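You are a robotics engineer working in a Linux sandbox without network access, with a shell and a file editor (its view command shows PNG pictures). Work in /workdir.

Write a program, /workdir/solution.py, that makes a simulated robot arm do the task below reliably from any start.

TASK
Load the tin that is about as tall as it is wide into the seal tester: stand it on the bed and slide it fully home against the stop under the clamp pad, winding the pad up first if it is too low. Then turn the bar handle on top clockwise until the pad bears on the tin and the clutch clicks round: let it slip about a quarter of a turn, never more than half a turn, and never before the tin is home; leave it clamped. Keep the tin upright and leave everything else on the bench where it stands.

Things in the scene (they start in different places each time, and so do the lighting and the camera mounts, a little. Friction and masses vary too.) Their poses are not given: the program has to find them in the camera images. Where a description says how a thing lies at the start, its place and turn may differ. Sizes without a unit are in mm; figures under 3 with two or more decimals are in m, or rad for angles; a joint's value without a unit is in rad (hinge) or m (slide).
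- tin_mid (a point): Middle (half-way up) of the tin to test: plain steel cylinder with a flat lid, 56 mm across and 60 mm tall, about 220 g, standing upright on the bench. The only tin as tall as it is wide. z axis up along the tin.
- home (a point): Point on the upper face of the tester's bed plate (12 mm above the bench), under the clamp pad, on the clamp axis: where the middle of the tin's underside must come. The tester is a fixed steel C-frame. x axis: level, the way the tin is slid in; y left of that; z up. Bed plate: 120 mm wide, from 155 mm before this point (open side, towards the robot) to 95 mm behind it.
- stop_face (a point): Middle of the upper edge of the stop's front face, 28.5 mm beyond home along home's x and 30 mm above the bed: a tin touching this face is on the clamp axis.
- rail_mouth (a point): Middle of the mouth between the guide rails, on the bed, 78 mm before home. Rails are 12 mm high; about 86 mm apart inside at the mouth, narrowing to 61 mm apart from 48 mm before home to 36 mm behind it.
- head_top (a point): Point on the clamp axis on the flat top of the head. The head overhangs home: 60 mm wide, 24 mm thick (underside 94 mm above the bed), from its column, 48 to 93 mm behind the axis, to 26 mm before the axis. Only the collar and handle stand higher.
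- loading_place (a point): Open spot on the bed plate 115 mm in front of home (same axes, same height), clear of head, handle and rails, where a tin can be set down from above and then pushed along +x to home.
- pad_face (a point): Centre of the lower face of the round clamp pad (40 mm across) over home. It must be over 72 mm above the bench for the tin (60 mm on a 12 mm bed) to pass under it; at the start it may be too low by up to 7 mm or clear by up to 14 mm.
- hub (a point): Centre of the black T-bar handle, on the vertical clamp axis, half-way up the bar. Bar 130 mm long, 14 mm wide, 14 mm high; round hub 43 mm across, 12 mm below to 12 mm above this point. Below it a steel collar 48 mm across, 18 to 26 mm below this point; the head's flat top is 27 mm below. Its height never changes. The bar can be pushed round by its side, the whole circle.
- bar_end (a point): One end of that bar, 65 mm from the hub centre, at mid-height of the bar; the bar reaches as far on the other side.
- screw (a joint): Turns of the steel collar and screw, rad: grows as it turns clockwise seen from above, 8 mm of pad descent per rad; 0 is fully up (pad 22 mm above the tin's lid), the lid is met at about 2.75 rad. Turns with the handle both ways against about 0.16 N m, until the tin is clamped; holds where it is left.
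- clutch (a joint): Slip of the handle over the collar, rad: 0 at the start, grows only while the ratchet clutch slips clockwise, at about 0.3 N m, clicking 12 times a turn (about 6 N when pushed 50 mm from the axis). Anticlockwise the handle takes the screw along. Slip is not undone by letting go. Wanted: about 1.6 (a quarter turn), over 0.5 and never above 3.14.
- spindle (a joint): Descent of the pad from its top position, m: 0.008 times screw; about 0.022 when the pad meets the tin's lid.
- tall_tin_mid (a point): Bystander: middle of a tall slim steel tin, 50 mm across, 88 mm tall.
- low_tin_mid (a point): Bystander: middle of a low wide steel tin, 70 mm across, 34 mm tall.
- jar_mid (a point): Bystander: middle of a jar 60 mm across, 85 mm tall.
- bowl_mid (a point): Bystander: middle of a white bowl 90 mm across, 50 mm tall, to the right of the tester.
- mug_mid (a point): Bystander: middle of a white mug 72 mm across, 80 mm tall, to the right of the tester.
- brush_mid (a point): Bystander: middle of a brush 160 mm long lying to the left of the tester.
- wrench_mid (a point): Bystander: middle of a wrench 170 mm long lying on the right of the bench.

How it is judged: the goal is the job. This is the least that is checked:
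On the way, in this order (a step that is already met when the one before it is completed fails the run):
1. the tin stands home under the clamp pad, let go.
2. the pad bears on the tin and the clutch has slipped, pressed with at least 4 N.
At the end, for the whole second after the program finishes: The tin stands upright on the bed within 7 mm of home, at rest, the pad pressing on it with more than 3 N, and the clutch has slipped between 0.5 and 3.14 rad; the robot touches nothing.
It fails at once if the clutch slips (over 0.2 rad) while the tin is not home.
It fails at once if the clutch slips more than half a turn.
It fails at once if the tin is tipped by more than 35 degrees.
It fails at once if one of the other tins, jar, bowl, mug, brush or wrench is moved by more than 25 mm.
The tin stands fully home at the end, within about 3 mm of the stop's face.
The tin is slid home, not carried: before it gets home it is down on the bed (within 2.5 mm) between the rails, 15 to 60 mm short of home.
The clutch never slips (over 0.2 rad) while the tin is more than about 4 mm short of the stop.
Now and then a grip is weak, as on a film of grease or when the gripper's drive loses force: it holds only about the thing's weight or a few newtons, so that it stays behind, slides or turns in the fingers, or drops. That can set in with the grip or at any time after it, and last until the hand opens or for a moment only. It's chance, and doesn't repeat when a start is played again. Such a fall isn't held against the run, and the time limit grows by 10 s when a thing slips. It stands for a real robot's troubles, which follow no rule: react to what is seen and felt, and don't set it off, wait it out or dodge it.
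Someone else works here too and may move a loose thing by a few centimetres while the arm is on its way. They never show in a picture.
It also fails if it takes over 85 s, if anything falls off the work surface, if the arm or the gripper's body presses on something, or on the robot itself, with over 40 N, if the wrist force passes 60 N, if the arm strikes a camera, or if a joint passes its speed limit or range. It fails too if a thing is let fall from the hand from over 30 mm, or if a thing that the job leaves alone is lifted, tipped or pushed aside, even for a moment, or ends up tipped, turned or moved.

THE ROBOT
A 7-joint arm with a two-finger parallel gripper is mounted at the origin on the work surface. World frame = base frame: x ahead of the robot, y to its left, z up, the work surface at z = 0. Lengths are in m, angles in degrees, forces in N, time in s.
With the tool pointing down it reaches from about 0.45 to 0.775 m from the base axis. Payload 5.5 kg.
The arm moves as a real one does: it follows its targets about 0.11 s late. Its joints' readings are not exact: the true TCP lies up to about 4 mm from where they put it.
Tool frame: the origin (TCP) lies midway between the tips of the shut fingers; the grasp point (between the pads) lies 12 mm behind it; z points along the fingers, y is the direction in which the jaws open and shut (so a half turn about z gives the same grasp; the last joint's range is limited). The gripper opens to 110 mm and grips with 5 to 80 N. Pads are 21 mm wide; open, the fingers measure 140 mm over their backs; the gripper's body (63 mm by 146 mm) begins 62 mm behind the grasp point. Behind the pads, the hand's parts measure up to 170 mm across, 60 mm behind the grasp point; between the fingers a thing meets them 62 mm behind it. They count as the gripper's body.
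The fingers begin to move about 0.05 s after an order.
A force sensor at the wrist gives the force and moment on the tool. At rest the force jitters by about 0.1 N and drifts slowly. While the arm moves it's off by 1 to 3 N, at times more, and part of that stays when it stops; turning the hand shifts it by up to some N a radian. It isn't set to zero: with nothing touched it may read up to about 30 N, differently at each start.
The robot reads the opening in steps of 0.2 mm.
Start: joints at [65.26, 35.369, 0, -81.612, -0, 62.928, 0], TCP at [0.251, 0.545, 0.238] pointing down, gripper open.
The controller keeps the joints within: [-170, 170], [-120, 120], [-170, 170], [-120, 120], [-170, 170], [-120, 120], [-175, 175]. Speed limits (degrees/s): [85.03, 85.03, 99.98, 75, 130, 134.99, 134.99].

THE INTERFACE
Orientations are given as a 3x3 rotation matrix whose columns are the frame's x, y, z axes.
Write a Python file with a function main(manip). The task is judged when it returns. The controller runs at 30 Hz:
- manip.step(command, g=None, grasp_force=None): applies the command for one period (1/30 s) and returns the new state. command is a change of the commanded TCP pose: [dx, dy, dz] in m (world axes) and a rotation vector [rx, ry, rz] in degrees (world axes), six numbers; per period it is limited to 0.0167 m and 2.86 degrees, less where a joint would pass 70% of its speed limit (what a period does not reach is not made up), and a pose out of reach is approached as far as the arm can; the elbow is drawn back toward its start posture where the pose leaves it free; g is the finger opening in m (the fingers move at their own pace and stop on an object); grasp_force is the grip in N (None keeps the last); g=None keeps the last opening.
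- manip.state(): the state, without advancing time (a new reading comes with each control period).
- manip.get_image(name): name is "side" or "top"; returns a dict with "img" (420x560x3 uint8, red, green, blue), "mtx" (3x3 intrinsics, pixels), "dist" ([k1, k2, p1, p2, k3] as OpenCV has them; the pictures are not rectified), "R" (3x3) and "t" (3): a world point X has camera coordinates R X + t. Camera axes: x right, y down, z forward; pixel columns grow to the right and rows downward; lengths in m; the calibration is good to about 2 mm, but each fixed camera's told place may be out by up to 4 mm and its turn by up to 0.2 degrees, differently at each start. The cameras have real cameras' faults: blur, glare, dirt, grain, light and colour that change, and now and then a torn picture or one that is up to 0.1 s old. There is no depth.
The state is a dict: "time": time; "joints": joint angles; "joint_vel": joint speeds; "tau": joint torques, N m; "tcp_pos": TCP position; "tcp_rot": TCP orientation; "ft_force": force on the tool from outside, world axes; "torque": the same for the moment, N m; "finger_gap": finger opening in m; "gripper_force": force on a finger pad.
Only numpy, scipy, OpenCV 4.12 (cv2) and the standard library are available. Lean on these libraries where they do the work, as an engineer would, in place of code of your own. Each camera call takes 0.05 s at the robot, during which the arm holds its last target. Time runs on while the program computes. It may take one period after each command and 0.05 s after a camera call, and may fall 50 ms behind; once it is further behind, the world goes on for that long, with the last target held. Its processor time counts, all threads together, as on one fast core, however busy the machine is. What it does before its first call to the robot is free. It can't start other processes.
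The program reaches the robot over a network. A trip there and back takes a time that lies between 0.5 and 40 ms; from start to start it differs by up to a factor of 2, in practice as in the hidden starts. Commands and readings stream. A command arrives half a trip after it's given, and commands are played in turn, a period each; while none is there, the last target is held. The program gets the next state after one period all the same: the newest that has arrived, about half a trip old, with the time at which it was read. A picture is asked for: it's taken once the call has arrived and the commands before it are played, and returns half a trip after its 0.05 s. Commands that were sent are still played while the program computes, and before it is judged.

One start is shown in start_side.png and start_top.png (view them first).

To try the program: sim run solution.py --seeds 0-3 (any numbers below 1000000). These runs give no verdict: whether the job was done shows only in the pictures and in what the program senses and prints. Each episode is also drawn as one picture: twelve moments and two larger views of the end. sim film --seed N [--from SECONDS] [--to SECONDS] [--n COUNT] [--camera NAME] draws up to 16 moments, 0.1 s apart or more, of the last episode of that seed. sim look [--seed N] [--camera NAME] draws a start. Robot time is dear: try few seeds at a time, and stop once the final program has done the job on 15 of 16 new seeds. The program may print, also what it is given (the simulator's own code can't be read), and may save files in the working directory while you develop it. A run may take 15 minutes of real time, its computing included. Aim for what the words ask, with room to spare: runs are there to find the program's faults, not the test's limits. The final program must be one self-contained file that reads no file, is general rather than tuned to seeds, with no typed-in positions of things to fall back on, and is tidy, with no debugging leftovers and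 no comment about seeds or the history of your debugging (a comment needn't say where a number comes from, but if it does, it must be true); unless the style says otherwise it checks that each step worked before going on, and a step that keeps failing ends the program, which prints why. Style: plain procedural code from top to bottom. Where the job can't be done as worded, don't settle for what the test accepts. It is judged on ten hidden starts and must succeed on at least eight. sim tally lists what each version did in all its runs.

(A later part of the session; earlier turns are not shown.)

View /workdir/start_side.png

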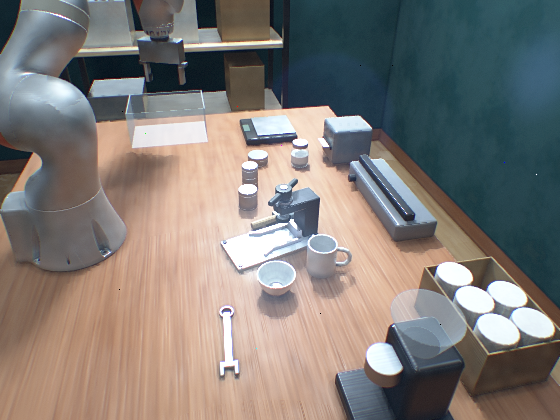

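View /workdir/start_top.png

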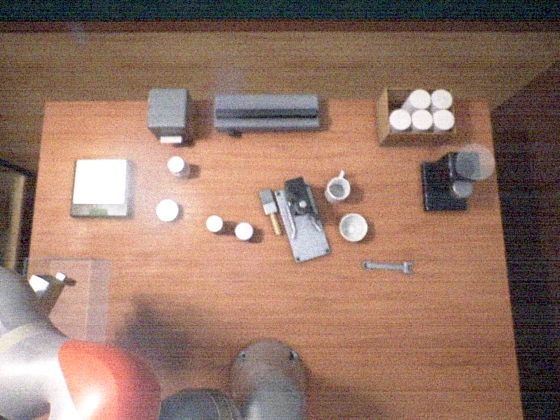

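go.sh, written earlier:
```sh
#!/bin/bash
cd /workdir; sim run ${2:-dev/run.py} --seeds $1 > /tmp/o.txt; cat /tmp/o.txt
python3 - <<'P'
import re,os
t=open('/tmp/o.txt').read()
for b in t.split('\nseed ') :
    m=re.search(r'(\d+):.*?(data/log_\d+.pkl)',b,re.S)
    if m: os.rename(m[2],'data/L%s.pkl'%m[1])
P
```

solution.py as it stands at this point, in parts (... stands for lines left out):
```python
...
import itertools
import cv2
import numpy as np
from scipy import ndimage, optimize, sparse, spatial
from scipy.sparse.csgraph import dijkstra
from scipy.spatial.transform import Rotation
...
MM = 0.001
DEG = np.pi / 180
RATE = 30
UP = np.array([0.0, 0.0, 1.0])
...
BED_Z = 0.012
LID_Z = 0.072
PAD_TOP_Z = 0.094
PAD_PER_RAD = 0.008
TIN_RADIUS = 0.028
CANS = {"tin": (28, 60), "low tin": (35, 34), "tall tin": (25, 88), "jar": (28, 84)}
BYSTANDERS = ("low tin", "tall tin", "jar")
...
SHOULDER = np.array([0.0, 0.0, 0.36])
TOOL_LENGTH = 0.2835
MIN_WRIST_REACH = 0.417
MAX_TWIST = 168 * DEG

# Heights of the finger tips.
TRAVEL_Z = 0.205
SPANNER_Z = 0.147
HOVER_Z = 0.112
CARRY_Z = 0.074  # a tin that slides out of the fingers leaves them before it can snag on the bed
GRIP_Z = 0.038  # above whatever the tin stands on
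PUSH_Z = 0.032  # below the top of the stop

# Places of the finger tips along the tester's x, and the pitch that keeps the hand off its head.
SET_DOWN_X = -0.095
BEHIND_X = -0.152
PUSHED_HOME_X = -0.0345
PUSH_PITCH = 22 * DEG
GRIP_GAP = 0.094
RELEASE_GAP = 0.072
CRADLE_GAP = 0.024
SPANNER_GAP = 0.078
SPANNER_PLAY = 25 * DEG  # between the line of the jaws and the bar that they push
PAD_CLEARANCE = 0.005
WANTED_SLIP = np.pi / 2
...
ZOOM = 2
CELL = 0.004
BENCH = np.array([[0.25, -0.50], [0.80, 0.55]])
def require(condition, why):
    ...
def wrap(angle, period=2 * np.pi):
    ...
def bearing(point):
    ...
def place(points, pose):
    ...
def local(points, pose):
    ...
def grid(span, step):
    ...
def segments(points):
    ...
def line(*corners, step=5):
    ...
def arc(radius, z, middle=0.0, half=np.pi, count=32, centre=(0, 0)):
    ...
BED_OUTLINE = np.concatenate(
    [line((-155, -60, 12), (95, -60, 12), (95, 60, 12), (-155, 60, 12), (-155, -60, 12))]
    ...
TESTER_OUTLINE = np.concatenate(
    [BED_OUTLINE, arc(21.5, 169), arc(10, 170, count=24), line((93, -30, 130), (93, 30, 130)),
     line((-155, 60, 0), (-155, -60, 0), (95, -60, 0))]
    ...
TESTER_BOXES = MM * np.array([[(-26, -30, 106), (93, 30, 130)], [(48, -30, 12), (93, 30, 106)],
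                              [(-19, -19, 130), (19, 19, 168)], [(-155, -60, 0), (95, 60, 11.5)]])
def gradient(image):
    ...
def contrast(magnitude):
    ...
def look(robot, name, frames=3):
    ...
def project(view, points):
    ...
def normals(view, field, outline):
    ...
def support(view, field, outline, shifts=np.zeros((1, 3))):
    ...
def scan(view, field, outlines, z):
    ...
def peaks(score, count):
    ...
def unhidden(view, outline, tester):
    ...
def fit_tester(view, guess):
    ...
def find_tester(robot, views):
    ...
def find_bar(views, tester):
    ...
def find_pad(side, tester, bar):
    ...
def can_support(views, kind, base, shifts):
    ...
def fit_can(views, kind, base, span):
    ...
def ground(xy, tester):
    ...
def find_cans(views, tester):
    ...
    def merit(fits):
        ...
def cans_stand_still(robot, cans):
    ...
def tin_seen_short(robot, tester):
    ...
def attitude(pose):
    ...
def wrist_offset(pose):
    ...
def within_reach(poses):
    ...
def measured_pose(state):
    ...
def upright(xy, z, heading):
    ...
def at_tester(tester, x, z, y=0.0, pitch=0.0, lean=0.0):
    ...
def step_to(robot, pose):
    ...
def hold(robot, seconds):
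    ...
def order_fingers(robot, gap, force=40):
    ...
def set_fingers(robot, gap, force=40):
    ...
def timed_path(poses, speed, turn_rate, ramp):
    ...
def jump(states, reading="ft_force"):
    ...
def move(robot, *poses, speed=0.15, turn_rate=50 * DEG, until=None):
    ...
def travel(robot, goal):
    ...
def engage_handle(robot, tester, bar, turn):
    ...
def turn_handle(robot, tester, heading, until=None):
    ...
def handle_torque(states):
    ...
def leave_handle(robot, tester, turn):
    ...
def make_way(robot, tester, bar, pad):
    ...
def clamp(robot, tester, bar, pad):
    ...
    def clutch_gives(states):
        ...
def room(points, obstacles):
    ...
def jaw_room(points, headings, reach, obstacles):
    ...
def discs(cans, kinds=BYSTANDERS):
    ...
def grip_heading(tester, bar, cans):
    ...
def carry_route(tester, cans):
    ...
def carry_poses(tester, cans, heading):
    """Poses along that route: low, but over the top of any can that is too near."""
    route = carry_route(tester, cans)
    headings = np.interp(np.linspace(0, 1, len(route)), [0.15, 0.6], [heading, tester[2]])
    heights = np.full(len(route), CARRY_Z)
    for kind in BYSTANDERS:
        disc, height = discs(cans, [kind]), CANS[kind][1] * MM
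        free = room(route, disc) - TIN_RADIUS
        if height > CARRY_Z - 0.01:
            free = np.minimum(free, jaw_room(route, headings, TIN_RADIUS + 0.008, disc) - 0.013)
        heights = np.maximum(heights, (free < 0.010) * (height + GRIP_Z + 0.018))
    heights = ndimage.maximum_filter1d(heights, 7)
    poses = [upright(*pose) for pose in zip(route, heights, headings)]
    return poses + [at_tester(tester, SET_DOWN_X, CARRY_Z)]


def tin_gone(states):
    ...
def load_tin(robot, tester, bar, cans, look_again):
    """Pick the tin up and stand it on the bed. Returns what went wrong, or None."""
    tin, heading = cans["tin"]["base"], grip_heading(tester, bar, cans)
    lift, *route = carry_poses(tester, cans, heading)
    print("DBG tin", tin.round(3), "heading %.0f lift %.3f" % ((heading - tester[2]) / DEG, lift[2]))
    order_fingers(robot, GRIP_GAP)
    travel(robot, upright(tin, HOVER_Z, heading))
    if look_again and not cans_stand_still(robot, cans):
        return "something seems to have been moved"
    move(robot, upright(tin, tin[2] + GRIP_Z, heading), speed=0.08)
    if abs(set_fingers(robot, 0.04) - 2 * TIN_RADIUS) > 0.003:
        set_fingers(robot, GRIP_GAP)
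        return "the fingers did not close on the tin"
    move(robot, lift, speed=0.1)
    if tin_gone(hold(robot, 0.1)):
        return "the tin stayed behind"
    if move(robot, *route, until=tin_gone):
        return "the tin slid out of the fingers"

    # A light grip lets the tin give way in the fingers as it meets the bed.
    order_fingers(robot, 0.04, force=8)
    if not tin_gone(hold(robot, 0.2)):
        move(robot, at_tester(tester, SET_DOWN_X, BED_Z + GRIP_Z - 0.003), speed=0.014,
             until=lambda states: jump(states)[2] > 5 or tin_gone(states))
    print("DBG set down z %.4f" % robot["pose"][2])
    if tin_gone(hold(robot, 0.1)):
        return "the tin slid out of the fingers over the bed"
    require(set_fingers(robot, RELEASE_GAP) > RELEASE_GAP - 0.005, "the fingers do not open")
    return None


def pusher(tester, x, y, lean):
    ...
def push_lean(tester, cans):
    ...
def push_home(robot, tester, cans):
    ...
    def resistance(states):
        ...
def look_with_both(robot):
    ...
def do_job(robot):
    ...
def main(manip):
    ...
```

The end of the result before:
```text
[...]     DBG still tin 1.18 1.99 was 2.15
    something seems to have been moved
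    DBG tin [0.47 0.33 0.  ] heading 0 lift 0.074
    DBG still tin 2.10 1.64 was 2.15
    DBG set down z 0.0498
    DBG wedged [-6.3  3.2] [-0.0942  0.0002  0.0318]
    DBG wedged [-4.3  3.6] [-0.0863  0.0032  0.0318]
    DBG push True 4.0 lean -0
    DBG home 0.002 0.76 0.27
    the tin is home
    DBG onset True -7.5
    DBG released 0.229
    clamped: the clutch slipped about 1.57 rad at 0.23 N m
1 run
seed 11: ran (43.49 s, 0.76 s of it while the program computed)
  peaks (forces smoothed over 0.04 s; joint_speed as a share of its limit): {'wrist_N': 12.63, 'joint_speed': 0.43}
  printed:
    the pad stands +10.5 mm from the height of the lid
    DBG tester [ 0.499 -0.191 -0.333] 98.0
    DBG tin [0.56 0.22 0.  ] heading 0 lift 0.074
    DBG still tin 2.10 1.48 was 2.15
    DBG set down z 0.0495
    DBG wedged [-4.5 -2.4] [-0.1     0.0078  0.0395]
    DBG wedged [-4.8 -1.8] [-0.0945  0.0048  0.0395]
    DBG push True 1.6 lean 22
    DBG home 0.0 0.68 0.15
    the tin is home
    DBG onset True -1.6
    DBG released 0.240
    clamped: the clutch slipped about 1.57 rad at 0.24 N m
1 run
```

```bash
cd /workdir; for c in "a 0.13" "b 0.075" "c 0.03"; do set -- $c; cat > dev/run_drop_$1.py <<E
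# fault injection: the fingers let go for a moment during the carry
import sys,types; sys.path.insert(0,'/workdir'); sys.path.insert(0,'/workdir/dev')
import solution, run
st={'n':0}
ft=solution.find_tester
def find(r,v): st['te']=ft(r,v); return st['te']
solution.find_tester=find
def main(manip):
    def step(c,g=None,f=None):
        s=manip.state()
        if st['n'] or ('te' in st and s['gripper_force']>20 and s['tcp_pos'][2]>0.07 and solution.local(s['tcp_pos'],st['te'])[1]<$2):
            st['n']+=1
            if st['n']==1: g=0.06; print('inject',s['time'])
            if st['n']==6: g=0.04
        return manip.step(c,g,f)
    run.main(types.SimpleNamespace(step=step,get_image=manip.get_image,state=manip.state))
E
done
F="grep -v -e still.[ljt][oa] -e data/log -e drawn"; dev/go.sh 1 dev/run_drop_b.py | $F;  dev/go.sh 5 dev/run_drop_c.py | $F; dev/go.sh 7 dev/run_drop_a.py | $F
cat > dev/surv.py <<'E'
import sys,pickle,numpy as np,cv2
T=[]
for sd in sys.argv[1:]:
    I=pickle.load(open('data/L%s.pkl'%sd,'rb'))['imgs']
    k=max(i for i,x in enumerate(I) if x[0]=='top')
    T.append(np.hstack([cv2.resize(I[k][2]['img'][140:290,170:370],None,fx=4,fy=4,interpolation=cv2.INTER_CUBIC),cv2.resize(I[k+1][2]['img'][130:280,180:380],None,fx=4,fy=4,interpolation=cv2.INTER_CUBIC)]))
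cv2.imwrite('/tmp/a.png',np.vstack(T)[...,::-1])
E
python3 dev/surv.py 1 5 7
```

View /tmp/a.png

```text
seed 1: stopped at 8.82 s: the force at the wrist passed 60 N (8.82 s, 0.61 s of it while the program computed)
  peaks (forces smoothed over 0.04 s; joint_speed as a share of its limit): {'wrist_N': 60.43, 'joint_speed': 0.33}
  printed:
    the pad stands +7.5 mm from the height of the lid
    DBG tester [0.639 0.034 0.309] 76.0
    DBG tin [0.385 0.287 0.   ] heading 0 lift 0.074
    DBG still tin 2.27 1.80 was 2.29
    inject 8.4167
1 run
seed 5: ran (53.7 s, 1.21 s of it while the program computed)
  peaks (forces smoothed over 0.04 s; joint_speed as a share of its limit): {'wrist_N': 12.17, 'joint_speed': 0.38}
  printed:
    the pad stands +12.5 mm from the height of the lid
    DBG tester [ 0.657 -0.118 -0.158] 112.0
    DBG tin [0.479 0.397 0.   ] heading 0 lift 0.074
    DBG still tin 1.27 1.16 was 1.35
    inject 10.2167
    the tin slid out of the fingers
    DBG tin [ 0.526 -0.085  0.012] heading 0 lift 0.074
    DBG still tin 1.81 0.98 was 1.95
    DBG set down z 0.0503
    DBG push True 2.7 lean -0
    DBG home 0.001 1.09 0.26
    the tin is home
    DBG onset True -0.9
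    DBG released 0.233
    clamped: the clutch slipped about 1.57 rad at 0.23 N m
1 run
seed 7: ran (62.28 s, 1.79 s of it while the program computed)
  peaks (forces smoothed over 0.04 s; joint_speed as a share of its limit): {'wrist_N': 12.96, 'joint_speed': 0.52}
  printed:
    the pad stands +7.5 mm from the height of the lid
    DBG tester [ 0.671 -0.144 -0.194] 76.0
    DBG tin [0.617 0.082 0.   ] heading 0 lift 0.074
    DBG still tin 1.98 1.60 was 2.15
    inject 8.425
    the tin slid out of the fingers
    DBG tin [ 0.55  -0.017  0.   ] heading 0 lift 0.074
    DBG still tin 1.84 1.34 was 2.15
    the tin stayed behind
    DBG tin [ 0.55  -0.018  0.   ] heading 0 lift 0.074
    DBG set down z 0.0500
    DBG push True 0.6 lean -0
    DBG home 0.0 1.11 0.34
    the tin is home
    DBG onset True -2.7
    DBG released 0.235
    clamped: the clutch slipped about 1.57 rad at 0.23 N m
1 run
```

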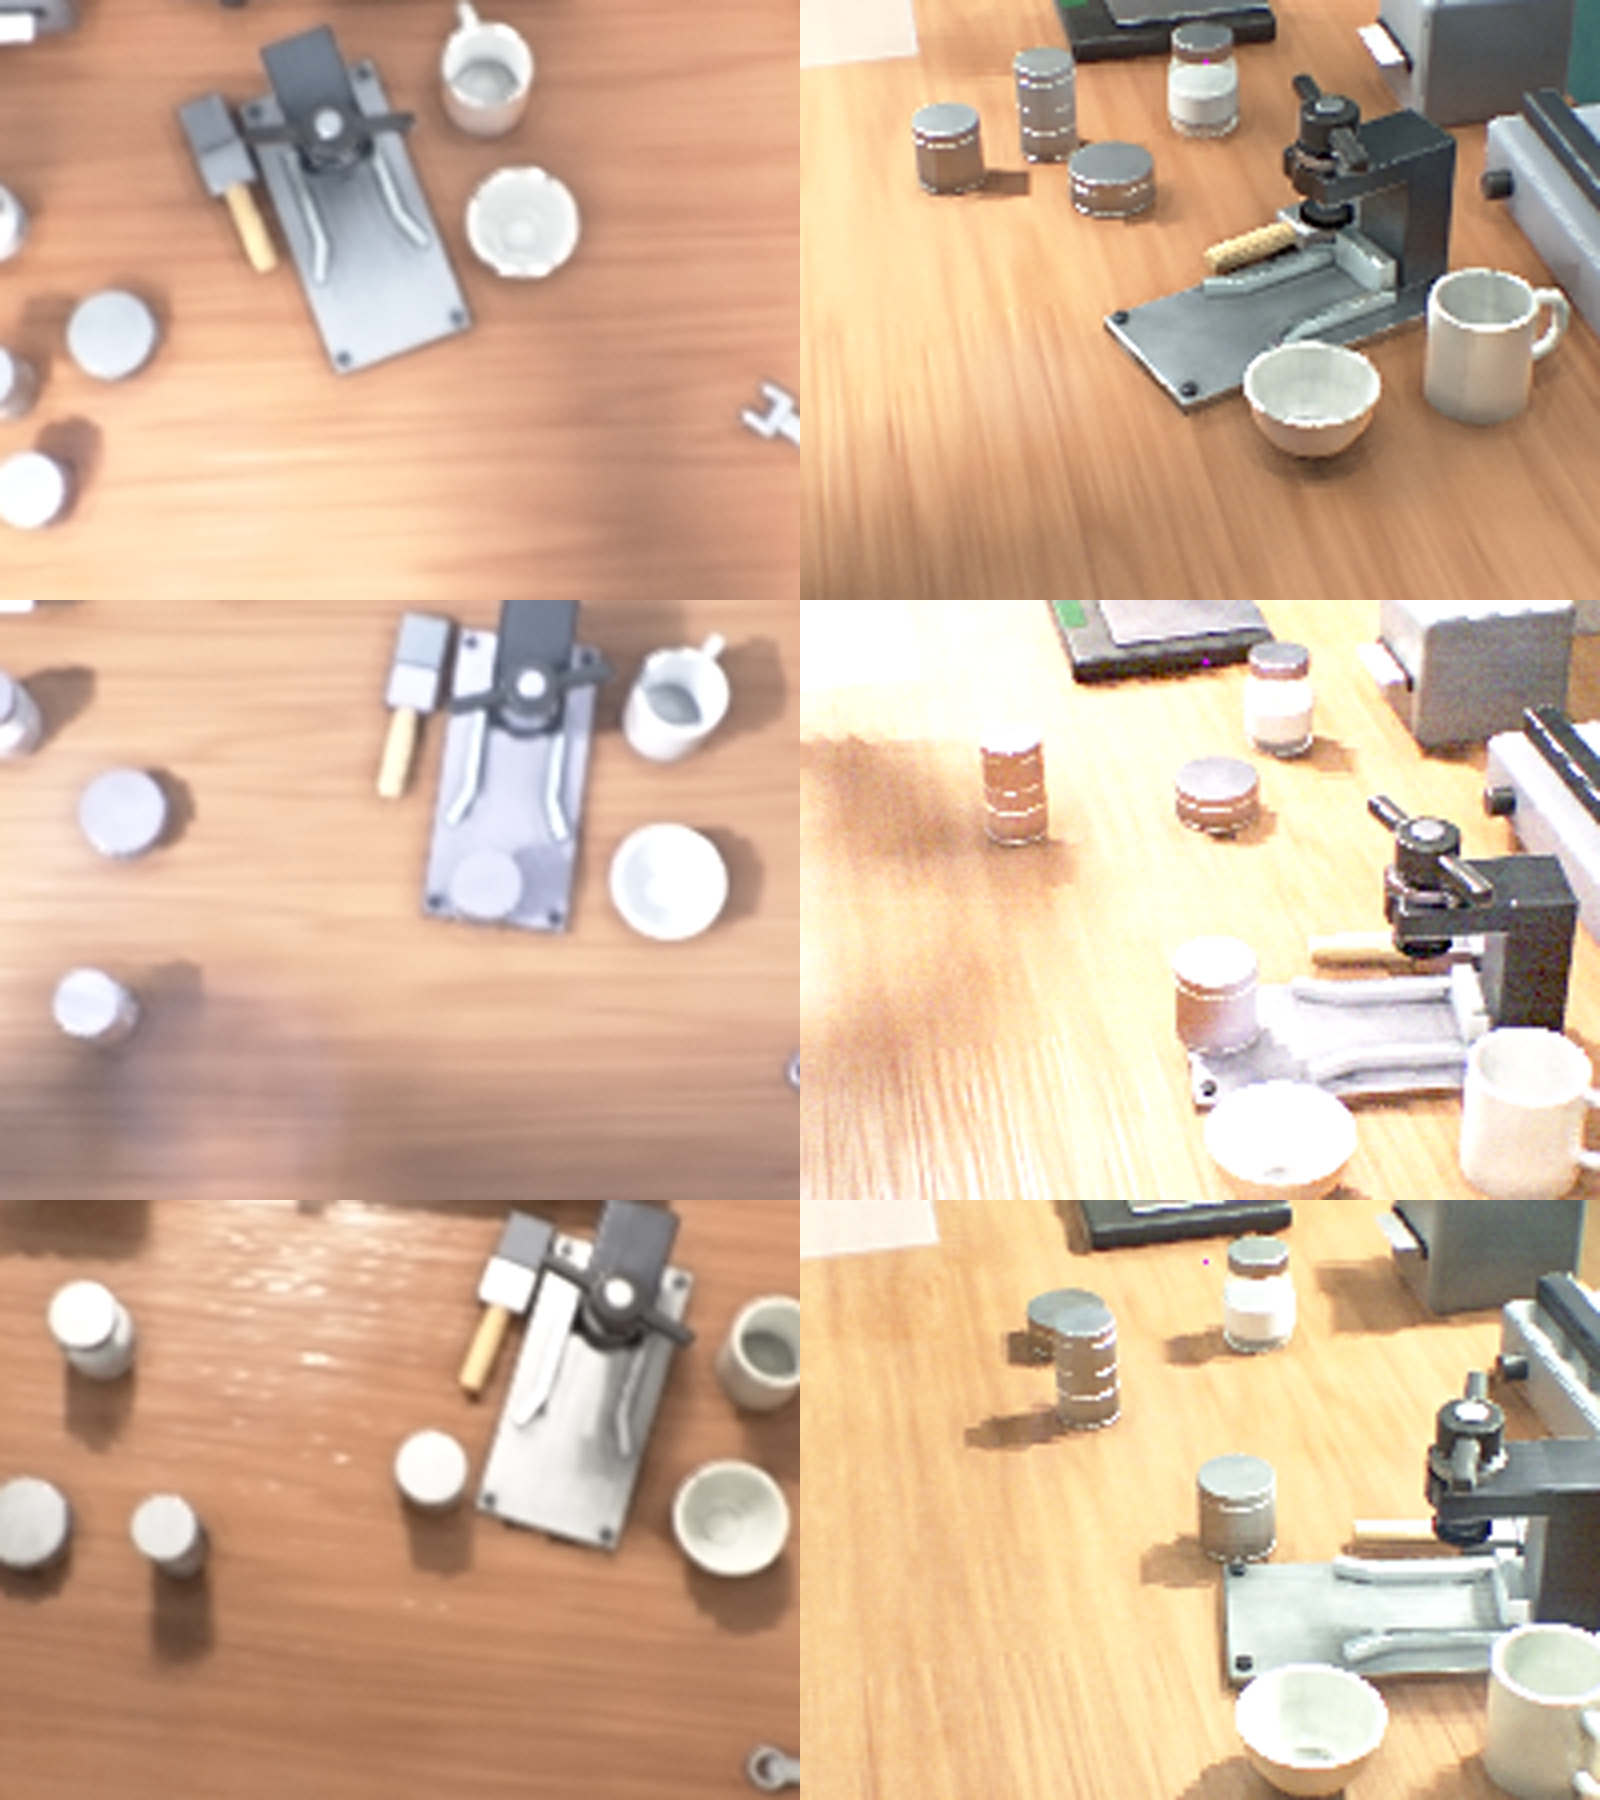

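```bash
cd /workdir; sim film --seed 1 --from 8.2 --to 8.82 --n 6; ls -t pics | head -2
```

```text
picture: /workdir/pics/part_1_1.png
part_1_1.png
film_41_7.png
```

View /workdir/pics/part_1_1.png

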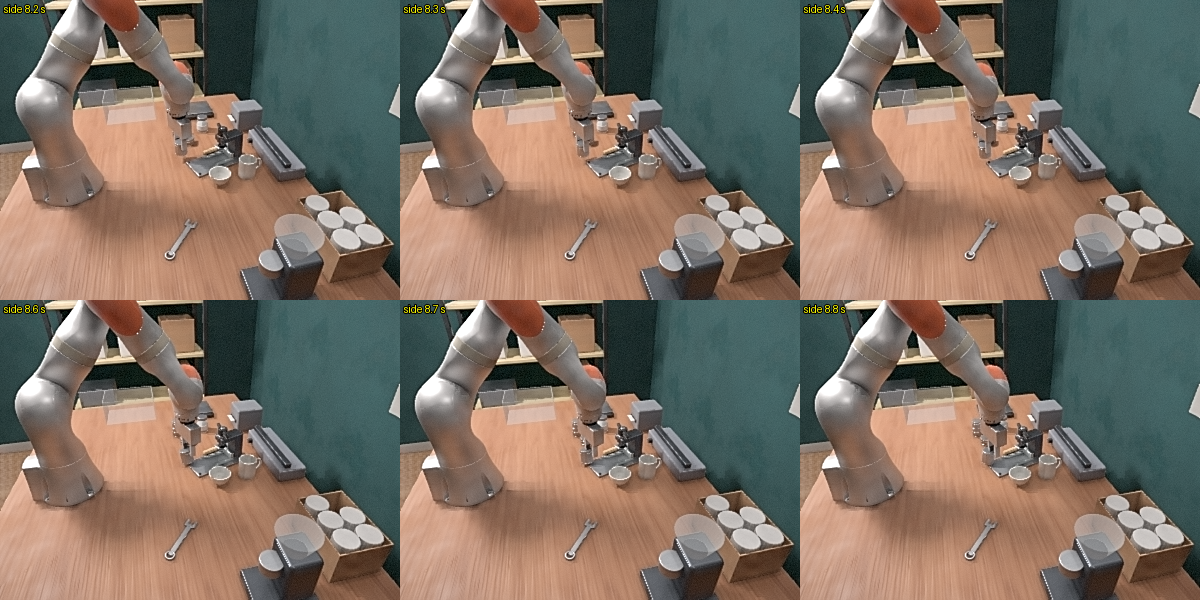

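```bash
cd /workdir; python3 - <<'E'
s=open('solution.py').read()
def rep(a,b,n=1):
    global s
    assert s.count(a)>=1,a
    s=s.replace(a,b)
rep('''CARRY_Z = 0.074  # a tin that slides out of the fingers leaves them before it can snag on the bed
''','''CARRY_Z = 0.074  # a tin that slides out of the fingers is clear of them when it lands
CARRY_OVER_BED_Z = 0.090
''')
rep('''    heights = np.full(len(route), CARRY_Z)
''','''    x, y, _ = local(np.c_[route, np.zeros(len(route))], tester).T
    heights = np.where((x > -0.185) & (y < 0.09), CARRY_OVER_BED_Z, CARRY_Z)
''')
rep('at_tester(tester, SET_DOWN_X, CARRY_Z)]','at_tester(tester, SET_DOWN_X, CARRY_OVER_BED_Z)]')
rep('speed=0.014','speed=0.016')
open('solution.py','w').write(s)
E
sed -i 's/<0.075)/<0.085)/' dev/run_drop_a.py; sed 's/<0.075)/<0.09)/' dev/run_drop_b.py > dev/run_drop_d.py
F="grep -v -e still.[ljt][oa] -e data/log -e drawn"; dev/go.sh 1 dev/run_drop_b.py | $F; dev/go.sh 5 dev/run_drop_d.py | $F;  python3 dev/surv.py 1 5
```

View /tmp/a.png

```text
seed 1: ran (55.64 s, 2.14 s of it while the program computed)
  peaks (forces smoothed over 0.04 s; joint_speed as a share of its limit): {'wrist_N': 27.64, 'joint_speed': 0.36}
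  printed:
    the pad stands +7.5 mm from the height of the lid
    DBG tester [0.639 0.034 0.308] 76.0
    DBG tin [0.385 0.288 0.   ] heading 0 lift 0.074
    DBG still tin 2.26 1.82 was 2.29
    inject 8.4667
    the tin slid out of the fingers
    DBG tin [0.418 0.035 0.   ] heading 0 lift 0.090
    DBG still tin 1.42 1.18 was 1.38
    the fingers did not close on the tin
    DBG tin [0.425 0.021 0.   ] heading 0 lift 0.090
    DBG still tin 1.51 1.20 was 1.52
    the fingers did not close on the tin
    DBG tin [0.43  0.008 0.   ] heading 0 lift 0.090
    DBG still tin 1.55 1.11 was 1.48
    the fingers did not close on the tin
    DBG tin [ 0.434 -0.007  0.   ] heading 0 lift 0.090
    DBG still tin 1.42 1.23 was 1.37
    the fingers did not close on the tin
    stopped: the tin could not be stood on the bed
1 run
seed 5: ran (17.55 s, 0.93 s of it while the program computed)
  peaks (forces smoothed over 0.04 s; joint_speed as a share of its limit): {'wrist_N': 5.6, 'joint_speed': 0.31}
  printed:
    the pad stands +12.5 mm from the height of the lid
    DBG tester [ 0.657 -0.118 -0.158] 112.0
    DBG tin [0.479 0.398 0.   ] heading 0 lift 0.074
    DBG still tin 1.28 1.17 was 1.34
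    inject 9.7083
    the tin slid out of the fingers
    stopped: the tin is not to be seen standing upright
1 run
```

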